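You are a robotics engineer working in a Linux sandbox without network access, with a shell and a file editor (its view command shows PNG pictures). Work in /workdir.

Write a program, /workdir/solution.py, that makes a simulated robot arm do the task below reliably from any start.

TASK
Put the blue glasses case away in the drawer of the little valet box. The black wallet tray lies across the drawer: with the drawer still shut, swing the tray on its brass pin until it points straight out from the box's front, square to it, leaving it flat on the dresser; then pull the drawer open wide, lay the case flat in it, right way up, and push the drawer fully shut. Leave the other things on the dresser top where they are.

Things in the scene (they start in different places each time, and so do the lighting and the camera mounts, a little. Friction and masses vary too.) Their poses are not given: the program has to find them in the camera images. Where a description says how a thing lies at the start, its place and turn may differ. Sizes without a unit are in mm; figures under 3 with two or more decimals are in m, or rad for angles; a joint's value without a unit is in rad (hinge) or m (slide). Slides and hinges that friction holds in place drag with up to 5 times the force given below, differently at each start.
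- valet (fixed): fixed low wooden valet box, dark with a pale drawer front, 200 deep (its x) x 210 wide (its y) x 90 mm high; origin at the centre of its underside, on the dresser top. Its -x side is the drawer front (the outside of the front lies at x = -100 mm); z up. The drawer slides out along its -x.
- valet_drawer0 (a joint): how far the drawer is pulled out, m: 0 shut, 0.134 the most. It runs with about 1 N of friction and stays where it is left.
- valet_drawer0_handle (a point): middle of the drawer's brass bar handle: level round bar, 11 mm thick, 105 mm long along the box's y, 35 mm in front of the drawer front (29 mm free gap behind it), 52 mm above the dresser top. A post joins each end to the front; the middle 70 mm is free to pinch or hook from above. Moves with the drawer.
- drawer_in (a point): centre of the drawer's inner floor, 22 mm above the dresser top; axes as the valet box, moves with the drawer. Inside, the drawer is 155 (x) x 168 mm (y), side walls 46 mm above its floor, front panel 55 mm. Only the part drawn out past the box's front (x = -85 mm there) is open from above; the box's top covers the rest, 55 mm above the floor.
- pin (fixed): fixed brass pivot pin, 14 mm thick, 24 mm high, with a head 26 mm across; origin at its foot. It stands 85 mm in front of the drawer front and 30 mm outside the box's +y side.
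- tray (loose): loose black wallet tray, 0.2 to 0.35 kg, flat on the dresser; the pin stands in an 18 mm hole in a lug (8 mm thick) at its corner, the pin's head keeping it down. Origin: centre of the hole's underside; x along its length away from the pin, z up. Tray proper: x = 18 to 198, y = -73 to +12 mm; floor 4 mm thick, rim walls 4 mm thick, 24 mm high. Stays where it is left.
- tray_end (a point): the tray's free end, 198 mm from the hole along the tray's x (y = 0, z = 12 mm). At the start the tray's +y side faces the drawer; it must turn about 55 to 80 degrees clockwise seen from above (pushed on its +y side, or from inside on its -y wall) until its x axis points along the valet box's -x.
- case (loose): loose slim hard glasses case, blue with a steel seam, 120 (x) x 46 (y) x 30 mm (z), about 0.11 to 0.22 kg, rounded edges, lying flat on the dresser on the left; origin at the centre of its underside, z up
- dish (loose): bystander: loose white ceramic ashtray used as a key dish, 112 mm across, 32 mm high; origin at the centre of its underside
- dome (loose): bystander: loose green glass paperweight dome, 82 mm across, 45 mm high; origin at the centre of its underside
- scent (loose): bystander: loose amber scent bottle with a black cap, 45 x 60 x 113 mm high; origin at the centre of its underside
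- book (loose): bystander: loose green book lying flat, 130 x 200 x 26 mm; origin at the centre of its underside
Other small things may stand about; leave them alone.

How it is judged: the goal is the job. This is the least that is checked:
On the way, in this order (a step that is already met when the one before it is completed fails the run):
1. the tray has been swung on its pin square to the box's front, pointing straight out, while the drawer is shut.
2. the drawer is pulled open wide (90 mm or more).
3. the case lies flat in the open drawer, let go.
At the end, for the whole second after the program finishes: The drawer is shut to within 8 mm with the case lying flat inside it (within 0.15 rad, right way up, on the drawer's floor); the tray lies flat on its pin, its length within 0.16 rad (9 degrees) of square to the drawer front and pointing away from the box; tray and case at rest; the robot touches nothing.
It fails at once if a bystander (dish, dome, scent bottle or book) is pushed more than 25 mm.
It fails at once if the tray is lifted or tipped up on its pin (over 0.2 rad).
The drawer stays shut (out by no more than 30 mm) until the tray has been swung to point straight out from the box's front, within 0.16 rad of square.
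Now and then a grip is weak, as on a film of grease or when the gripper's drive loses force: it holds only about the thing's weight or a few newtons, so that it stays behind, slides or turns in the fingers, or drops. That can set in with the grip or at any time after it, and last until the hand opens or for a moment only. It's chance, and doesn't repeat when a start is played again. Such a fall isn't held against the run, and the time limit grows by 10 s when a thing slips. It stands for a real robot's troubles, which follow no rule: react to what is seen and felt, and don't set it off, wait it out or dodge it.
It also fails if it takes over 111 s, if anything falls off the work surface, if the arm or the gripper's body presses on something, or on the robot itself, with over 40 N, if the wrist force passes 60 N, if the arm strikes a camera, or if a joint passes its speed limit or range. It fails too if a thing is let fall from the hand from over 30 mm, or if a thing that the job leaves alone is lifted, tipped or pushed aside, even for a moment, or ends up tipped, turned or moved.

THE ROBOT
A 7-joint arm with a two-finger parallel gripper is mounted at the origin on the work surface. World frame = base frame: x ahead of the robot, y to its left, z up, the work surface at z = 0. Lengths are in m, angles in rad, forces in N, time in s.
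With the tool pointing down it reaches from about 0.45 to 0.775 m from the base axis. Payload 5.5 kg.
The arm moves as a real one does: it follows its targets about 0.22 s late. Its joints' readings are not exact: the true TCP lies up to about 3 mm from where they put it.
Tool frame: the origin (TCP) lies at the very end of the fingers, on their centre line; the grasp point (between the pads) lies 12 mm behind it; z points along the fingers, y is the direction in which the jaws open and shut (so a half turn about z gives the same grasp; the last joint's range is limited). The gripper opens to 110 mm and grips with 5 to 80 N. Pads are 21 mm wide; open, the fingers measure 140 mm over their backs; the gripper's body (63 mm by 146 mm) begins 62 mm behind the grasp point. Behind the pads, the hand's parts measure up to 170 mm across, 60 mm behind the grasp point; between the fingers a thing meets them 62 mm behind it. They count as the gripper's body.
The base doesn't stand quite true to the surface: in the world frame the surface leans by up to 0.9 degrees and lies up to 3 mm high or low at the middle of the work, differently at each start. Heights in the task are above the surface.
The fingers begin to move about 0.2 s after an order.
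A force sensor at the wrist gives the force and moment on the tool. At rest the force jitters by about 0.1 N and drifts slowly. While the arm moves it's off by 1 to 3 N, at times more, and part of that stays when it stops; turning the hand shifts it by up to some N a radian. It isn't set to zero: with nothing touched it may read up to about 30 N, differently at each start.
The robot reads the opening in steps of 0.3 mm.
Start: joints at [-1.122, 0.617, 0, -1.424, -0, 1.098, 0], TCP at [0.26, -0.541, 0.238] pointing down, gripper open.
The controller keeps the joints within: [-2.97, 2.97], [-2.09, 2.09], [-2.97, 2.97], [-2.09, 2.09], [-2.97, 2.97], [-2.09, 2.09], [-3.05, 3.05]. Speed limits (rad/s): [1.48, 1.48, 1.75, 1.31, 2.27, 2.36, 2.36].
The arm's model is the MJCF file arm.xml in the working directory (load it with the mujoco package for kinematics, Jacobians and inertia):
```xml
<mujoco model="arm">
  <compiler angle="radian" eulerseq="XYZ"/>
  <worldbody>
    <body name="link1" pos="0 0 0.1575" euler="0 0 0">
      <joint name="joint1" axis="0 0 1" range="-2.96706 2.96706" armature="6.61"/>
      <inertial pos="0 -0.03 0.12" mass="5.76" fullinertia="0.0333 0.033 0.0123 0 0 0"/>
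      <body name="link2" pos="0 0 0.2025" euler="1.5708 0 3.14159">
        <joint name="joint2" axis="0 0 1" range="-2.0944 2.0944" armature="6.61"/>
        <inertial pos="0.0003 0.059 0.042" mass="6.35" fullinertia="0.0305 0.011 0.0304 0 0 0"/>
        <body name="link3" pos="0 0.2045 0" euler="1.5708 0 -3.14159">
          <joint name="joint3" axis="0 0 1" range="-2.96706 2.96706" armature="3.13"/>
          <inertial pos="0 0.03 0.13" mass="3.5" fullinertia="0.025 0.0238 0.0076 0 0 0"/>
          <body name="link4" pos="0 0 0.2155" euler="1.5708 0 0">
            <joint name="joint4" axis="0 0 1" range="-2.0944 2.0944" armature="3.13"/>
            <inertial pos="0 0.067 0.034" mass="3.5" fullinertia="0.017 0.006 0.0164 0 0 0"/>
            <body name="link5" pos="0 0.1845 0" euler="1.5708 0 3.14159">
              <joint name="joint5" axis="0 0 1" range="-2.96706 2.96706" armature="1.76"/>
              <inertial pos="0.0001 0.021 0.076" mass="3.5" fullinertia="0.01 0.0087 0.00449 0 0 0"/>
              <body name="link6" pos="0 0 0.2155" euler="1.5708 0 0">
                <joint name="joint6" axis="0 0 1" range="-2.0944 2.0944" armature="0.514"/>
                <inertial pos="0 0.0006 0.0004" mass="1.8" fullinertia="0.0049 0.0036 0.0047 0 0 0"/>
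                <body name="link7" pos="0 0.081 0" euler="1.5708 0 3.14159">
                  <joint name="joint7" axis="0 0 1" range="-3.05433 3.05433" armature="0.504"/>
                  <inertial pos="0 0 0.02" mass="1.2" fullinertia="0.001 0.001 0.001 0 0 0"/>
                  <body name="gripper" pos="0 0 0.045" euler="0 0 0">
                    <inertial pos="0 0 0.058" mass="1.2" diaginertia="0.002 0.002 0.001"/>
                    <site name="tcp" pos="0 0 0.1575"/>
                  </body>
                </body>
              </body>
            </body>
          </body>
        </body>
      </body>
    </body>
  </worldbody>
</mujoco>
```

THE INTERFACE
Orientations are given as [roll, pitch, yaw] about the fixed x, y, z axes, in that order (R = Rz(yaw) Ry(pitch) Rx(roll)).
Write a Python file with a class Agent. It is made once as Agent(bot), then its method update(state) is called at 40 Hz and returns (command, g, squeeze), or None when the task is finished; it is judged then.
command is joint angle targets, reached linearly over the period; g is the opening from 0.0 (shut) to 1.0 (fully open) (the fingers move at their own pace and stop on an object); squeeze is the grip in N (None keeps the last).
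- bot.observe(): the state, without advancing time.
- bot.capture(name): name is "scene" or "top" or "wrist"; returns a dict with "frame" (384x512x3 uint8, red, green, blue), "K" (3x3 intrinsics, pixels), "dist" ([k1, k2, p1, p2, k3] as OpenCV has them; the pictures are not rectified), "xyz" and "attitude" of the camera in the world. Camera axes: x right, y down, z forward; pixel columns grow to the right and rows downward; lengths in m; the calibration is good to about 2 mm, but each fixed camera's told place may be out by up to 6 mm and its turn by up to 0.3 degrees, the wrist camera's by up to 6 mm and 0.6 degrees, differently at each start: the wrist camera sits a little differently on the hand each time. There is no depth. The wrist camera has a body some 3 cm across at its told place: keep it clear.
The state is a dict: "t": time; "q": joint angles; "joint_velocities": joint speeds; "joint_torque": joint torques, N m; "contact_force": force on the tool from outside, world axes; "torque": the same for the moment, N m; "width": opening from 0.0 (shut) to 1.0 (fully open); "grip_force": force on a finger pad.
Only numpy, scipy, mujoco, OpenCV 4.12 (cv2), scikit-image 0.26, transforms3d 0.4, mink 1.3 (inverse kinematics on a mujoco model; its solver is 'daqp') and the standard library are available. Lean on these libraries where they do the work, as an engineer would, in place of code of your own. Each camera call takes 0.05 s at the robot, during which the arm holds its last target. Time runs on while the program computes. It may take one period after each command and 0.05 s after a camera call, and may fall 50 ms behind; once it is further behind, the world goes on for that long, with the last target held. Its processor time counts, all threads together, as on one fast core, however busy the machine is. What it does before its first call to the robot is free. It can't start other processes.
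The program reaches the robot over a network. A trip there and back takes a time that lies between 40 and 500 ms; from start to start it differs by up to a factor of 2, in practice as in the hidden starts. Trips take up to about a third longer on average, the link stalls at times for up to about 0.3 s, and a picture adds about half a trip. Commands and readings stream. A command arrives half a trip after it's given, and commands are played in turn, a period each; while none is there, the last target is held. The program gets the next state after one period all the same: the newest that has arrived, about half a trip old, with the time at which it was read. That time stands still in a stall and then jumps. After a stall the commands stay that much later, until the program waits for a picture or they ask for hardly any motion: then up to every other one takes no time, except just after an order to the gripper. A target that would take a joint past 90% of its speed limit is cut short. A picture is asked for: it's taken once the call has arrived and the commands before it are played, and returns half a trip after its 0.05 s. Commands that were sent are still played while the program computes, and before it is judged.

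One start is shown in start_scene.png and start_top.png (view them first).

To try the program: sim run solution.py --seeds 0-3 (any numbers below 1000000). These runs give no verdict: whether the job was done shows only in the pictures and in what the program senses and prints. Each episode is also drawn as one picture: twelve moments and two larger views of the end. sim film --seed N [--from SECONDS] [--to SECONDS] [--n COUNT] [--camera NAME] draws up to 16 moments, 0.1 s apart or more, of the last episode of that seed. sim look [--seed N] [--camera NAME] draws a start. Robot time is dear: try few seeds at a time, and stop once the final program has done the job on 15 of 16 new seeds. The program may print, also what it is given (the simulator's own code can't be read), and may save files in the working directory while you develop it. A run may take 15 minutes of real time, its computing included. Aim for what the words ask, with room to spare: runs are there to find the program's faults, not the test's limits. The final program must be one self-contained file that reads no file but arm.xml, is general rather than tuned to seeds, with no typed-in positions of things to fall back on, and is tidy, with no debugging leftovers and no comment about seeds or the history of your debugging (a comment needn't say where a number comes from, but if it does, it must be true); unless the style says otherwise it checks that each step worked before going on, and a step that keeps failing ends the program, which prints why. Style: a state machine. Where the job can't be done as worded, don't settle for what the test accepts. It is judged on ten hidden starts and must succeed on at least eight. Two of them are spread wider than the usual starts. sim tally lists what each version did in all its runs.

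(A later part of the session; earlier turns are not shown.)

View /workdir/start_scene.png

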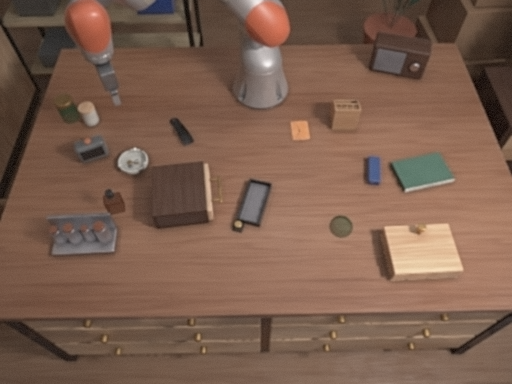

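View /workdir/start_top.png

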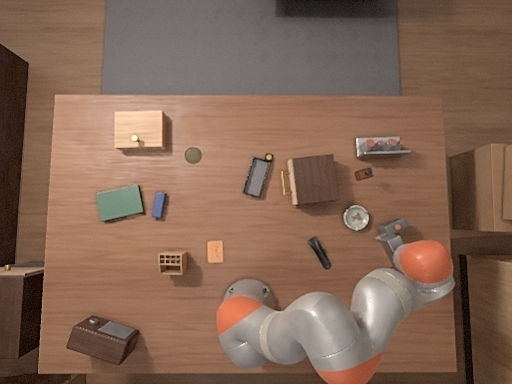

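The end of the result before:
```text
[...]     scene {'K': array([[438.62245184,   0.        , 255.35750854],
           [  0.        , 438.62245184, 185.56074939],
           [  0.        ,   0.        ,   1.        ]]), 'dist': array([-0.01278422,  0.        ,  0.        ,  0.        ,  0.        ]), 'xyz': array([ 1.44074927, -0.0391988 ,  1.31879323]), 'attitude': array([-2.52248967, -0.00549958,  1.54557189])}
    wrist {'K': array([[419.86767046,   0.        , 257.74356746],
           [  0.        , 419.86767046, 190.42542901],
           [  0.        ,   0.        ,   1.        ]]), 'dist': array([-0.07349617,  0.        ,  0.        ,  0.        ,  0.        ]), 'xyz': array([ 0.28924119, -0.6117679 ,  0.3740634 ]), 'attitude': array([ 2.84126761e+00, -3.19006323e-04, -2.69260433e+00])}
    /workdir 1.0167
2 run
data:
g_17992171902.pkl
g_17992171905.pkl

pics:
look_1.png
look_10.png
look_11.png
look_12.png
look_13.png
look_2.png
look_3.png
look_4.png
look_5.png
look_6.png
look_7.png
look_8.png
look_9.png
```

```bash
cd /workdir; cat > dev/a.py <<'E'
import pickle,glob,numpy as np,mujoco,cv2
from scipy.spatial.transform import Rotation as Ro
np.set_printoptions(precision=4,suppress=True)
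m=mujoco.MjModel.from_xml_path('arm.xml');d=mujoco.MjData(m)
ims=[]
for f in sorted(glob.glob('data/g_*')):
    D=pickle.load(open(f,'rb'));d.qpos[:]=D['st']['q'];mujoco.mj_kinematics(m,d)
    p=d.site_xpos[0];R=d.site_xmat[0].reshape(3,3);c=D['wrist']
    Rc=Ro.from_euler('xyz',c['attitude']).as_matrix()
    print(p,Ro.from_matrix(R).as_euler('xyz'),R.T@(c['xyz']-p),'\n',R.T@Rc)
    ims.append(cv2.resize(c['frame'][:,:,::-1],None,fx=1.5,fy=1.5,interpolation=cv2.INTER_CUBIC))
    row=[]
    for n,z in (('top',0.0),('top',0.09),('scene',0.0)):
        c=D[n];Rc=Ro.from_euler('xyz',c['attitude']).as_matrix()
        X,Y=np.meshgrid(np.arange(.9,.2,-.002),np.arange(.6,-.55,-.002),indexing='ij')
        P=(np.stack([X,Y,X*0+z],-1).reshape(-1,3)-c['xyz'])@Rc
        uv=cv2.projectPoints(P,np.zeros(3),np.zeros(3),c['K'],c['dist'])[0].reshape(*X.shape,2).astype('f4')
        row.append(cv2.remap(c['frame'][:,:,::-1],uv,None,cv2.INTER_CUBIC))
    ims.append(np.hstack(row))
cv2.imwrite('a.png',np.hstack(ims[0::2]));cv2.imwrite('b.png',np.vstack(ims[1::2]))
E
python dev/a.py
```

View /workdir/a.png

View /workdir/b.png

```text
[ 0.2603 -0.5406  0.2375] [3.1416 0.0016 2.0196] [-0.0769 -0.0048 -0.1364] 
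 [[-0.0002  0.9548  0.2974]
 [-1.     -0.0001 -0.0004]
 [-0.0003 -0.2974  0.9548]]
[ 0.2603 -0.5406  0.2375] [3.1416 0.0016 2.0196] [-0.0769 -0.0048 -0.1364] 
 [[-0.0002  0.9548  0.2973]
 [-1.     -0.0001 -0.0004]
 [-0.0003 -0.2973  0.9548]]
```

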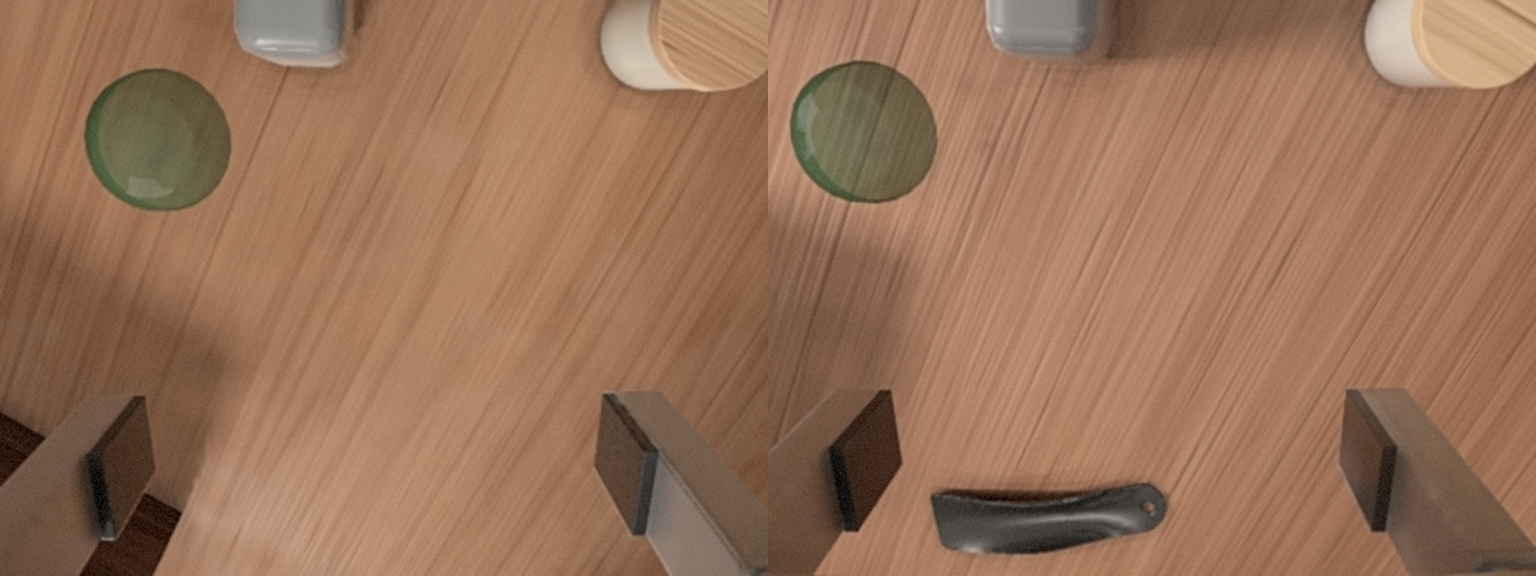

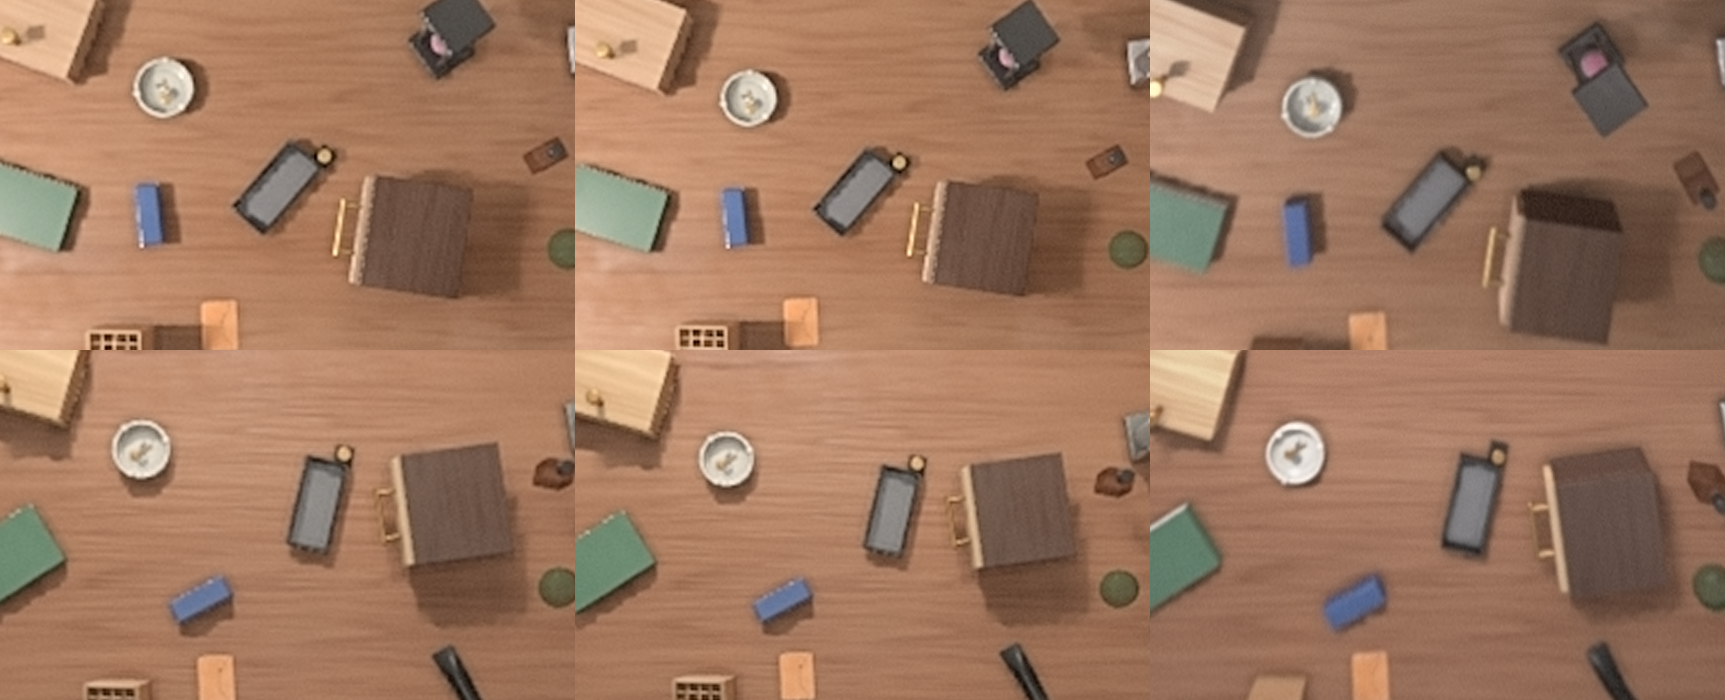

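```bash
cd /workdir; cat > dev/base.py <<'E'
import cv2, mink, mujoco, numpy as np
from scipy.spatial.transform import Rotation
cv2.setNumThreads(1)
DT=0.025
SPEED_LIMITS=np.array([1.48,1.48,1.75,1.31,2.27,2.36,2.36])
def rot_z(a):
    c,s=np.cos(a),np.sin(a); return np.array([[c,-s,0],[s,c,0],[0,0,1.]])
def wrap(a): return (a+np.pi)%(2*np.pi)-np.pi
class Arm:
    def __init__(self):
        self.model=mujoco.MjModel.from_xml_path('arm.xml'); self.data=mujoco.MjData(self.model)
        self.config=mink.Configuration(self.model)
        self.tcp=mink.FrameTask('tcp','site',position_cost=1.0,orientation_cost=0.1)
        self.posture=mink.PostureTask(self.model,cost=[0,0,1e-2,0,0,0,0]); self.posture.set_target(np.zeros(7))
        self.limits=[mink.ConfigurationLimit(self.model,min_distance_from_limits=0.04)]
    def forward(self,q):
        self.data.qpos[:]=q; mujoco.mj_kinematics(self.model,self.data)
        return self.data.site_xpos[0].copy(), self.data.site_xmat[0].reshape(3,3).copy()
    def inverse(self,q,p,yaw):
        self.config.update(q)
        self.tcp.set_target(mink.SE3.from_rotation_and_translation(mink.SO3.from_rpy_radians(np.pi,0,yaw),np.asarray(p,float)))
        for _ in range(12):
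            v=mink.solve_ik(self.config,[self.tcp,self.posture],1.0,'daqp',damping=1e-5,limits=self.limits)
            self.config.integrate_inplace(v,1.0)
            if np.abs(v).max()<1e-3: break
        return self.config.q.copy()
class Picture:
    def __init__(self,shot):
        self.rgb=shot['frame'];self.K=shot['K'];self.dist=shot['dist'];self.xyz=np.array(shot['xyz']);self.R=Rotation.from_euler('xyz',shot['attitude']).as_matrix()
    def project(self,P):
        c=(P-self.xyz)@self.R; n=c[...,:2]/c[...,2:]; r2=(n**2).sum(-1,keepdims=True)
        return n*(1+self.dist[0]*r2)*np.diag(self.K)[:2]+self.K[:2,2]
CELL=0.004
GX,GY=np.meshgrid(np.arange(0.12,0.96,CELL),np.arange(-0.72,0.72,CELL),indexing='ij')
def plan_view(pic,z):
    uv=pic.project(np.stack([GX,GY,GX*0+z],-1)).astype('f4')
    return cv2.remap(pic.rgb,uv,None,cv2.INTER_LINEAR,borderMode=cv2.BORDER_REPLICATE).astype('f4')+4
def kern(yaw,rects,half):
    a=np.arange(-half,half+1)*CELL; X,Y=np.meshgrid(a,a,indexing='ij')
    x=X*np.cos(yaw)+Y*np.sin(yaw); y=-X*np.sin(yaw)+Y*np.cos(yaw)
    k=np.zeros(X.shape,'f4')
    for w,(x0,x1,y0,y1) in rects:
        m=(x>=x0)&(x<=x1)&(y>=y0)&(y<=y1); k+=w*m/m.sum()
    return k
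def coarse(pic):
    L=np.log(plan_view(pic,0.09).mean(-1)); L=np.clip(L-np.median(L),-0.6,0.3)
    rects=[(-1,(-.08,.095,-.1,.1)),(.4,(-.1,-.087,-.09,.09)),(.2,(.103,.12,-.1,.1)),(.2,(-.08,.1,.108,.125)),(.2,(-.08,.1,-.125,-.108))]
    I=plan_view(pic,0.015); red=np.log(I[...,0]/I[...,2]); grey=np.clip(1-red/np.median(red),0,1).astype('f4')
    trect=[(1,(.018,.198,-.073,.012)),(-.33,(.018,.198,.016,.035)),(-.33,(.018,.198,-.096,-.077)),(-.33,(.202,.22,-.073,.012))]
    best=[]
    for yaw in np.radians(np.arange(-180,180,4)):
        s=cv2.filter2D(L,-1,kern(yaw,rects,42)); s[np.abs(np.hypot(GX,GY)-.6)>.25]=-9
        i=np.unravel_index(s.argmax(),s.shape); best.append((s[i],yaw,GX[i],GY[i]))
    best.sort(reverse=True); out=[]
    for s,yaw,x,y in best[:12]:
        pin=np.array([x,y,0])+rot_z(yaw)@[-.185,.135,0]
        i=np.rint([(pin[0]-GX[0,0])/CELL,(pin[1]-GY[0,0])/CELL]).astype(int)
        patch=cv2.getRectSubPix(grey,(121,121),(float(i[1]),float(i[0])))
        t,a=max(((patch*kern(yaw+np.pi+a,trect,60)).sum(),a) for a in np.radians(np.arange(40,96,3)))
        out.append((s+.3*t,s,t,x,y,yaw,a))
    I=plan_view(pic,0.025); m=((I[...,2]>1.25*I[...,0])&(I[...,2]>1.12*I[...,1])).astype('u1')
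    cs=[]
    for c in cv2.findContours(m,cv2.RETR_EXTERNAL,cv2.CHAIN_APPROX_NONE)[0]:
        (v,u),(w,h),a=cv2.minAreaRect(c); a=np.radians(a)
        if w<h: w,h,a=h,w,a+np.pi/2
        cs.append((abs((w+1)*CELL-.12)+abs((h+1)*CELL-.046),GX[0,0]+u*CELL,GY[0,0]+v*CELL,np.pi/2-a))
    return max(out),min(cs),best
E
cat > dev/b.py <<'E'
import sys,pickle,glob,time;sys.path.insert(0,'dev')
from base import *
np.set_printoptions(precision=3,suppress=True)
D=pickle.load(open(sorted(glob.glob('data/g_*'))[0],'rb'))['top']
for f in [f'pics/look_{i}.png' for i in range(8,14)]+['start_top.png']:
    D['frame']=cv2.imread(f)[:,:,::-1].copy();t=time.time()
    v,c,b=coarse(Picture(D));print(np.array(v),np.degrees(v[-2:]),np.array(c),time.time()-t)
    print('   others',[np.round(x,2) for x in b if abs(wrap(x[1]-v[5]))>.5][:1])
E
python dev/b.py
```

```text
[ 0.548  0.342  0.688  0.428 -0.208 -1.676  0.96 ] [-96.  55.] [0.015 0.472 0.295 0.091] 0.3501734733581543
   others [array([ 0.26, -0.14,  0.4 , -0.23])]
[ 0.529  0.335  0.647  0.58  -0.3   -1.396  1.169] [-80.  67.] [ 0.024  0.404  0.175 -1.107] 0.35004353523254395
   others [array([ 0.32, -3.  ,  0.61, -0.32])]
[ 0.521  0.324  0.656  0.496 -0.192 -1.676  1.012] [-96.  58.] [0.032 0.475 0.382 0.927] 0.37076377868652344
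   others [array([ 0.3 , -2.86,  0.22,  0.28])]
[ 0.497  0.289  0.692  0.548 -0.368 -1.606  1.222] [-92.  70.] [0.018 0.468 0.246 0.   ] 0.3633124828338623
   others [array([ 0.25, -3.07,  0.25,  0.25])]
[ 0.475  0.284  0.636  0.532 -0.208 -1.745  1.222] [-100.   70.] [ 0.021  0.462  0.225 -0.405] 0.37012815475463867
   others [array([ 0.26, -2.93,  0.23,  0.26])]
[ 0.496  0.286  0.701  0.512 -0.136 -1.606  1.065] [-92.  61.] [ 0.011  0.436  0.358 -1.406] 0.3711280822753906
   others [array([ 0.3 , -2.51,  0.78, -0.28])]
[ 0.559  0.367  0.641  0.6   -0.28  -1.466  1.222] [-84.  70.] [ 0.025  0.491  0.423 -0.197] 0.3514254093170166
   others [array([ 0.33, -3.  ,  0.62, -0.3 ])]
```

```bash
cd /workdir; cat dev/base.py > dev/collect.py; cat >> dev/collect.py <<'E'
import pickle,time
class Agent:
    def __init__(s,bot):
        s.bot=bot;s.arm=Arm();s.gen=s.run();s.g=1.0;s.log=[];s.shots=[]
    def update(s,st):
        s.st=st
        if not s.log: s.q=st['q'].copy()
        try: next(s.gen)
        except StopIteration:
            pickle.dump((s.shots,s.log),open('/workdir/data/c_%d.pkl'%(time.time()*10),'wb')); return None
        s.log.append((st,s.q.copy(),s.g))
        return s.q,s.g,20
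    def move(s,p,yaw,v=0.35):
        p0,R=s.arm.forward(s.q); y0=np.arctan2(R[1,0],R[0,0])%(2*np.pi); yaw=yaw%(2*np.pi)
        T=max(1.6*np.linalg.norm(p-p0)/v,1.6*abs(yaw-y0)/1.3,.4);n=int(T/DT)
        for i in range(1,n+1):
            u=.5-.5*np.cos(np.pi*i/n); s.q=s.arm.inverse(s.q,p0+u*(p-p0),y0+u*(yaw-y0)); yield
    def settle(s):
        for _ in range(80):
            yield
            if np.abs(s.st['q']-s.q).max()<5e-4: break
    def shot(s,tag,n='wrist'):
        s.shots.append((tag,n,s.bot.capture(n),s.st)); return Picture(s.shots[-1][2])
    def run(s):
        v,c,_=coarse(s.shot('start','top')); s.shot('start','scene'); s.shot('start')
        o=np.array([v[3],v[4],0]);yaw=v[5];R=rot_z(yaw);print(v,c)
        for tag,p,a in (('A',(-.13,.04,.24),-np.pi/2),('B',(-.135,0,.13),-np.pi/2),('C',(-.16,.04,.2),0.)):
            yield from s.move(o+R@p,yaw+a); yield from s.settle(); s.shot(tag); print(tag,s.st['t'],s.st['q']-s.q)
        cy=np.pi+wrap(2*(c[3]-np.arctan2(c[2],c[1])))/2+np.arctan2(c[2],c[1])
        for tag,z in (('D',.16),('E',.07)):
            yield from s.move(np.array([c[1],c[2],z]),cy); yield from s.settle(); s.shot(tag)
        p=o+R@(-.33,-.06,.07); s.g=0
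        yield from s.move(p,cy); yield from s.settle(); s.shot('F')
        p[2]=.014
        yield from s.move(p,cy,.1); yield from s.settle()
        for _ in range(10): yield
        f0=s.st['contact_force'].copy()
        while s.st['contact_force'][2]-f0[2]<3 and p[2]>-.014:
            p[2]-=.004*DT; s.q=s.arm.inverse(s.q,p,cy); yield
        print('touch',p,s.arm.forward(s.st['q'])[0],s.st['t'])
        for _ in range(30): yield
        print(s.arm.forward(s.st['q'])[0],s.st['contact_force']-f0)
        p[2]+=.02
        yield from s.move(p,cy)
E
sim run dev/collect.py --seeds 0-2
```

```text
seed 0: stopped at 20.85 s: the force at the wrist passed 60 N (20.85 s, 0.35 s of it while the program computed)
  peaks (forces smoothed over 0.04 s; joint_speed as a share of its limit): {'wrist_N': 61.36, 'joint_speed': 0.79}
  printed:
    (np.float32(0.54797584), np.float32(0.34275484), np.float32(0.68407), np.float64(0.42800000000000027), np.float64(-0.20799999999999952), np.float64(-1.6755160819145565), np.float64(0.9599310885968813)) (0.014714645385742173, np.float64(0.47172280883789064), np.float64(0.2947722778320312), np.float64(0.09966867063816087))
    A 4.4 [-4.76133900e-04 -1.18470283e-04  1.32391794e-05 -1.83254128e-04
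      1.13057237e-06 -6.62306209e-05  1.42206194e-06]
    B 6.125 [-8.03895453e-06 -1.75800973e-04  2.50901712e-06  2.26146292e-04
     -9.39855955e-07  4.35300041e-04 -8.04151900e-06]
    C 9.1667 [-1.55534938e-05  9.59936552e-06  1.28551071e-07 -5.09041735e-05
     -1.87445078e-06 -6.80680375e-05  4.91189114e-04]
    touch [0.40282308 0.12646393 0.0022    ] [0.40283023 0.12646597 0.00411683] 20.6833
seed 1: stopped at 23.69 s: the force at the wrist passed 60 N (23.69 s, 0.34 s of it while the program computed)
  peaks (forces smoothed over 0.04 s; joint_speed as a share of its limit): {'wrist_N': 61.65, 'joint_speed': 0.67}
  printed:
    (np.float32(0.5080875), np.float32(0.31250948), np.float32(0.6519268), np.float64(0.5760000000000004), np.float64(-0.2879999999999996), np.float64(-1.3962634015954636), np.float64(1.117010721276371)) (0.021242950439453116, np.float64(0.4016226196289063), np.float64(0.19667926025390625), np.float64(-1.0636978315204564))
    A 4.3667 [-4.43449357e-04 -2.76406243e-04  1.46016971e-05 -4.87355061e-04
      1.40922022e-06 -2.14695465e-04  3.39311709e-04]
    B 6.1583 [ 2.68280366e-05 -1.10118264e-04 -1.04251366e-06  2.43744732e-04
     -1.50575107e-06  3.83165495e-04  3.15010544e-05]
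    C 9.2417 [-1.47091120e-05  8.82135338e-06  2.57098289e-06 -3.97686562e-05
     -1.18921939e-08 -4.87416029e-05  4.03691731e-04]
    touch [ 0.45960764  0.02656767 -0.0009    ] [0.45961094 0.02656827 0.0010443 ] 23.4417
seed 2: stopped at 20.65 s: the force at the wrist passed 60 N (20.65 s, 0.33 s of it while the program computed)
  peaks (forces smoothed over 0.04 s; joint_speed as a share of its limit): {'wrist_N': 61.27, 'joint_speed': 0.51}
  printed:
    (np.float32(0.5176359), np.float32(0.32000738), np.float32(0.6587616), np.float64(0.5000000000000003), np.float64(-0.1879999999999995), np.float64(-1.6755160819145565), np.float64(1.0122909661567112)) (0.033199989318847656, np.float64(0.46871994018554686), np.float64(0.3869600830078126), np.float64(0.9272952478604507))
    A 4.0917 [-3.82591708e-04 -1.94031898e-04  1.33308177e-05 -3.21419148e-04
      4.15442888e-06 -1.31753861e-04  3.85535926e-05]
    B 5.6167 [-1.14170166e-05 -1.24692499e-04 -3.06821348e-09  2.18430483e-04
      8.61133065e-07  3.72971931e-04 -1.14562423e-05]
    C 8.475 [-7.98049242e-06  5.56503801e-06  1.03244709e-06 -4.78374491e-05
     -5.73270626e-07 -5.40712189e-05  4.07957081e-04]
    touch [ 0.47482308  0.14646393 -0.0008    ] [0.47482621 0.14646451 0.00122237] 20.3667
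seed 0 drawn, picture: /workdir/pics/film_5_0.png
seed 1 drawn, picture: /workdir/pics/film_5_1.png
seed 2 drawn, picture: /workdir/pics/film_5_2.png
3 run
```

View /workdir/pics/film_5_0.png

```bash
cd /workdir; python - <<'E'
s=open('dev/collect.py').read()
s=s[:s.index("        p[2]=.014")]
open('dev/collect.py','w').write(s)
E
sim run dev/collect.py --seeds 0-3 | grep -E "seed|peaks"; cat > dev/show.py <<'E'
import pickle,glob,cv2,numpy as np
rows=[]
for f in sorted(glob.glob('data/c_*')):
    S,_=pickle.load(open(f,'rb'));rows.append([s[2]['frame'][:,:,::-1] for s in S[3:]])
cv2.imwrite('a.png',np.vstack([np.hstack(r[:3]) for r in rows]));cv2.imwrite('b.png',np.vstack([np.hstack(r[3:]) for r in rows]))
E
python dev/show.py
```

View /workdir/a.png

View /workdir/b.png

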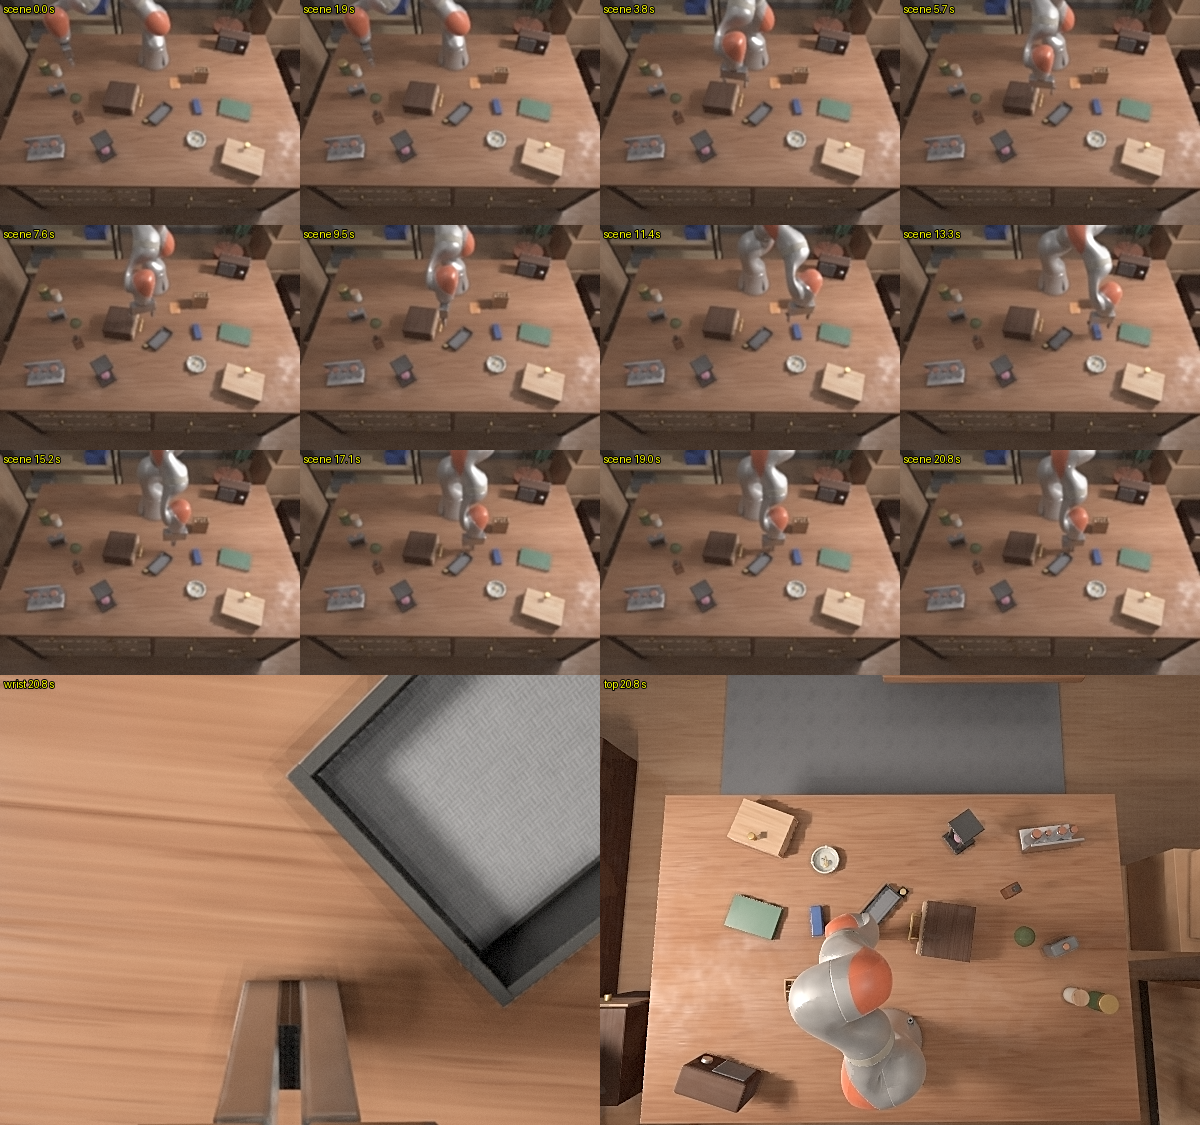

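```text
seed 0: ran (17.31 s, 0.35 s of it while the program computed)
  peaks (forces smoothed over 0.04 s; joint_speed as a share of its limit): {'wrist_N': 3.15, 'joint_speed': 0.79}
seed 1: ran (19.32 s, 0.33 s of it while the program computed)
  peaks (forces smoothed over 0.04 s; joint_speed as a share of its limit): {'wrist_N': 3.13, 'joint_speed': 0.67}
seed 2: ran (16.36 s, 0.33 s of it while the program computed)
  peaks (forces smoothed over 0.04 s; joint_speed as a share of its limit): {'wrist_N': 3.06, 'joint_speed': 0.51}
seed 3: ran (17.36 s, 0.36 s of it while the program computed)
  peaks (forces smoothed over 0.04 s; joint_speed as a share of its limit): {'wrist_N': 3.1, 'joint_speed': 0.73}
seed 0 drawn, picture: /workdir/pics/film_9_0.png
seed 1 drawn, picture: /workdir/pics/film_9_1.png
seed 2 drawn, picture: /workdir/pics/film_9_2.png
seed 3 drawn, picture: /workdir/pics/film_9_3.png
```

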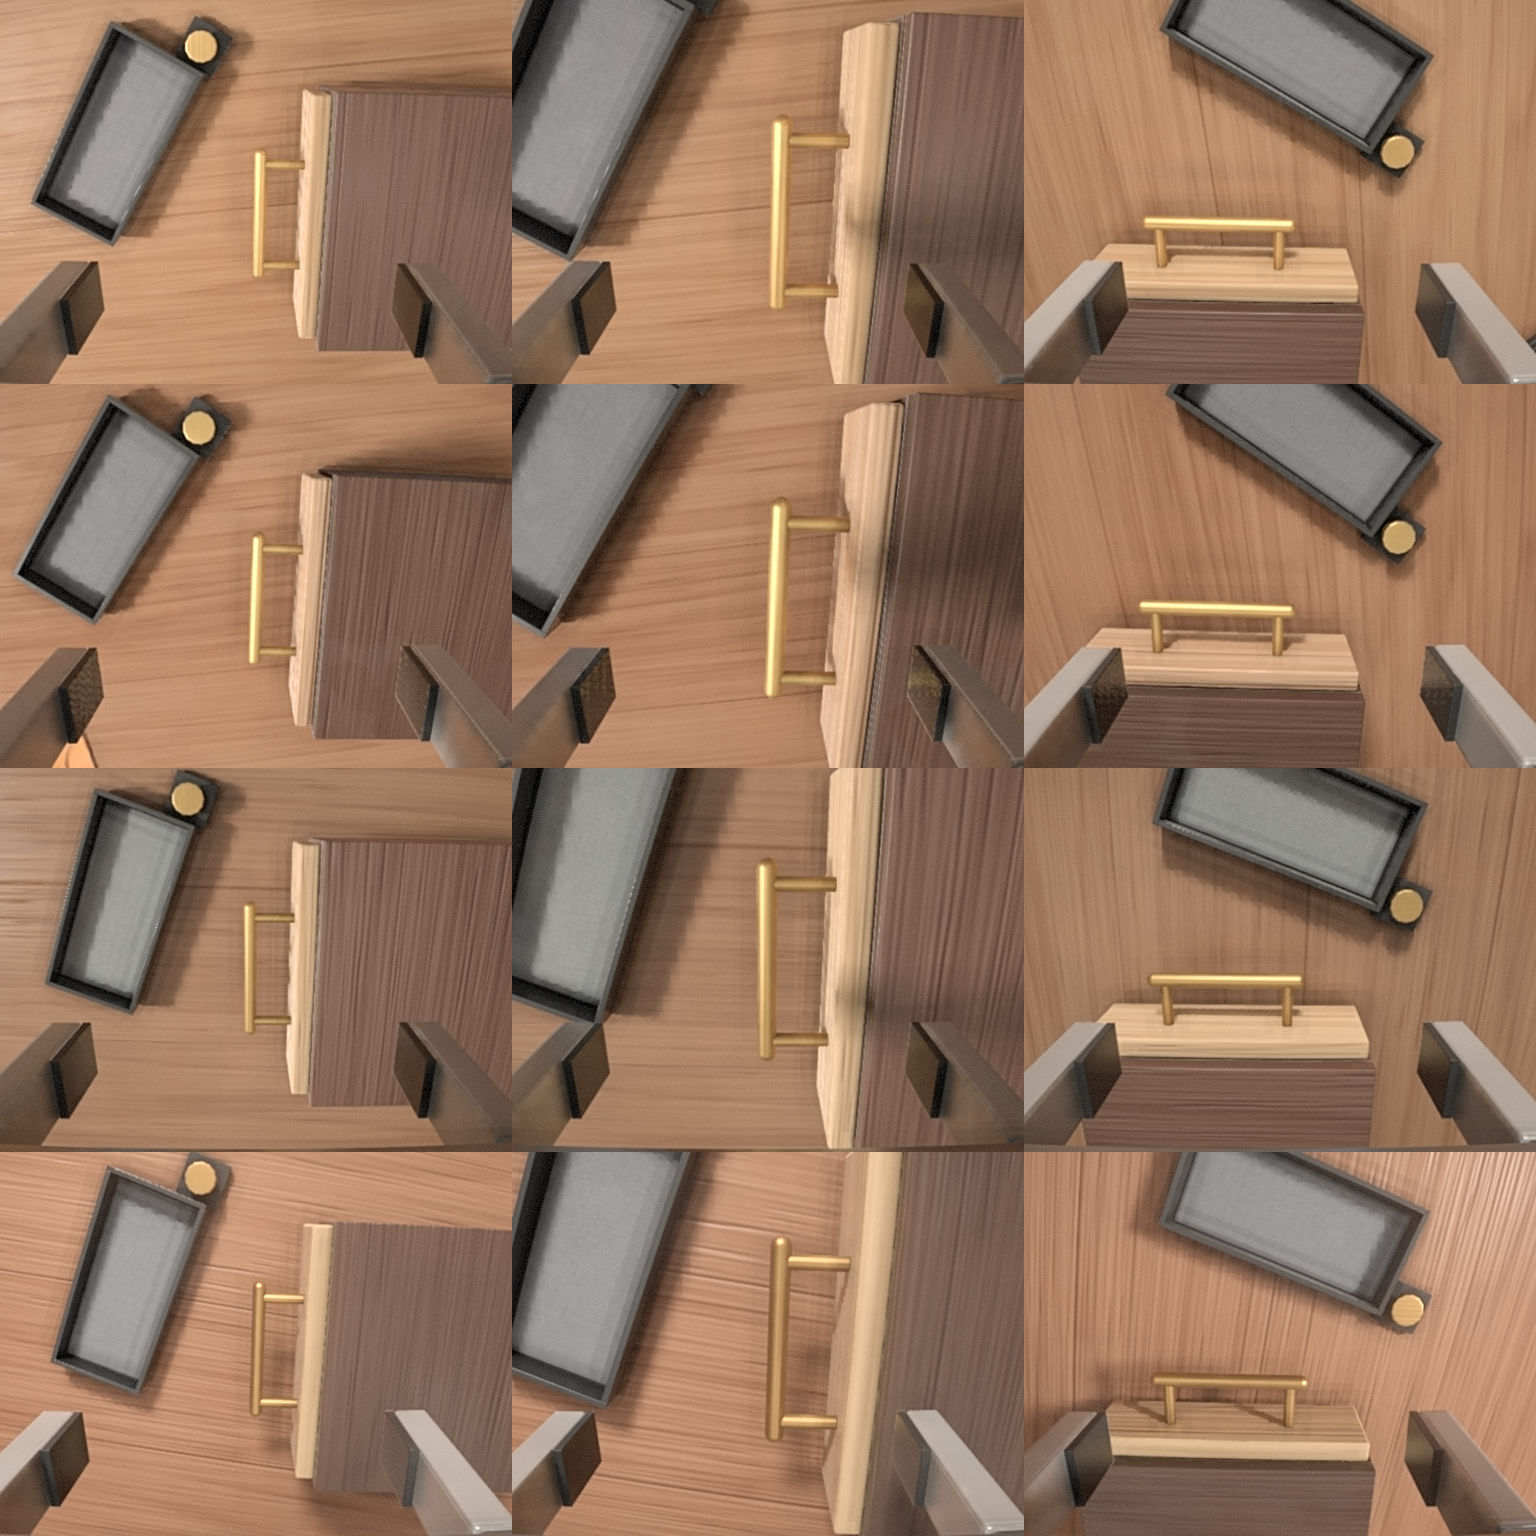

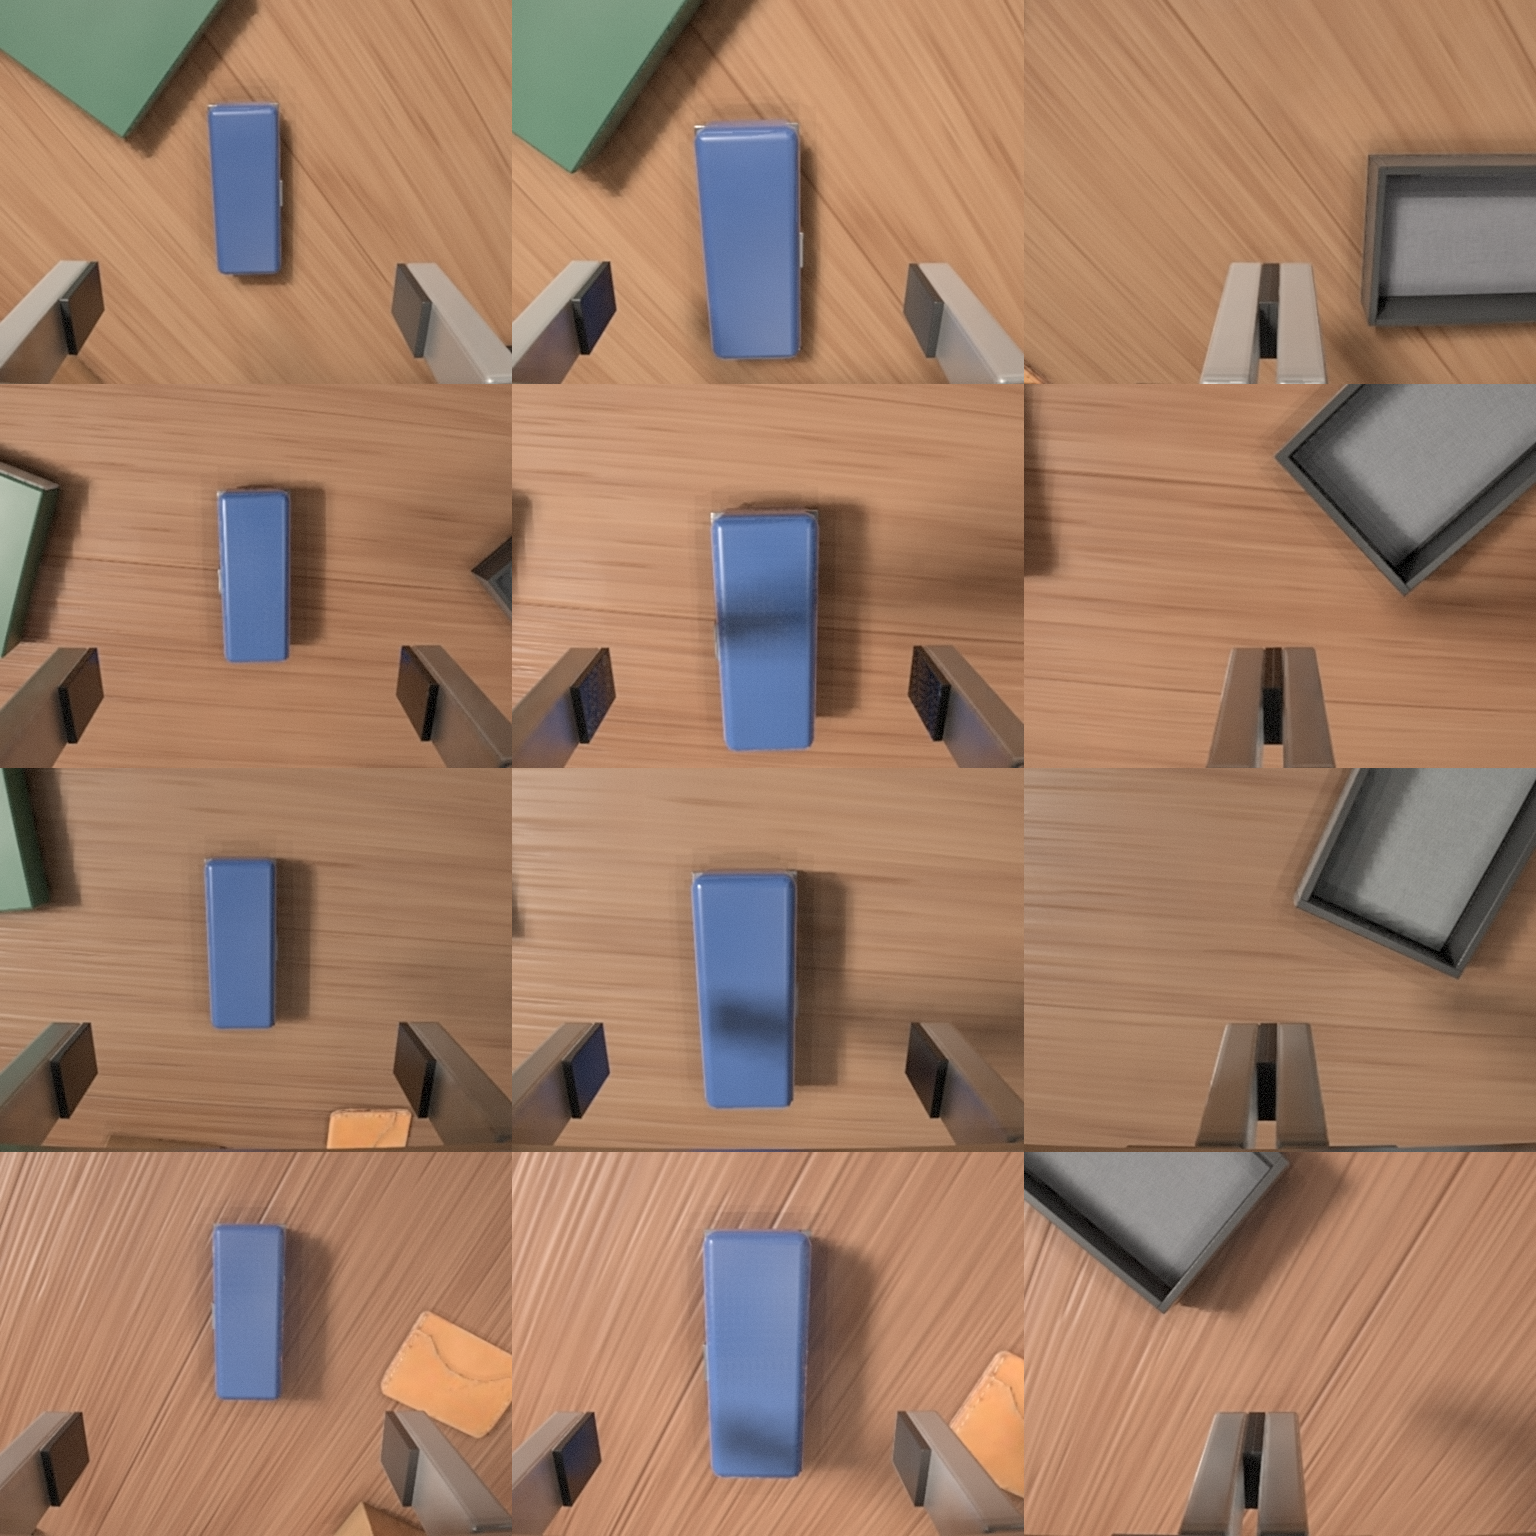

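```bash
cd /workdir; cat > dev/z.py <<'E'
import pickle,glob,cv2,numpy as np
rows=[];r2=[]
for f in sorted(glob.glob('data/c_*')):
    S,_=pickle.load(open(f,'rb'))
    I=S[3][2]['frame'].astype('f4');R,G,B=I[...,0],I[...,1],I[...,2]
    n=lambda a,lo,hi:np.dstack([np.clip((a-lo)/(hi-lo)*255,0,255).astype('u1')]*3)
    rows.append(np.hstack([n(R-B,-10,130),n((G-B)/(G+20),0,.6),n(G,0,220)]))
    J=S[6][2]['frame'][:,:,::-1]
    r2.append(cv2.resize(np.hstack([J[245:375,30:130],J[245:375,375:475],S[5][2]['frame'][200:330,250:370,::-1]]),None,fx=3,fy=3,interpolation=cv2.INTER_CUBIC))
cv2.imwrite('a.png',np.vstack(rows));cv2.imwrite('b.png',np.vstack([np.hstack(r2[:2]),np.hstack(r2[2:])]))
E
python dev/z.py
```

View /workdir/a.png

View /workdir/b.png

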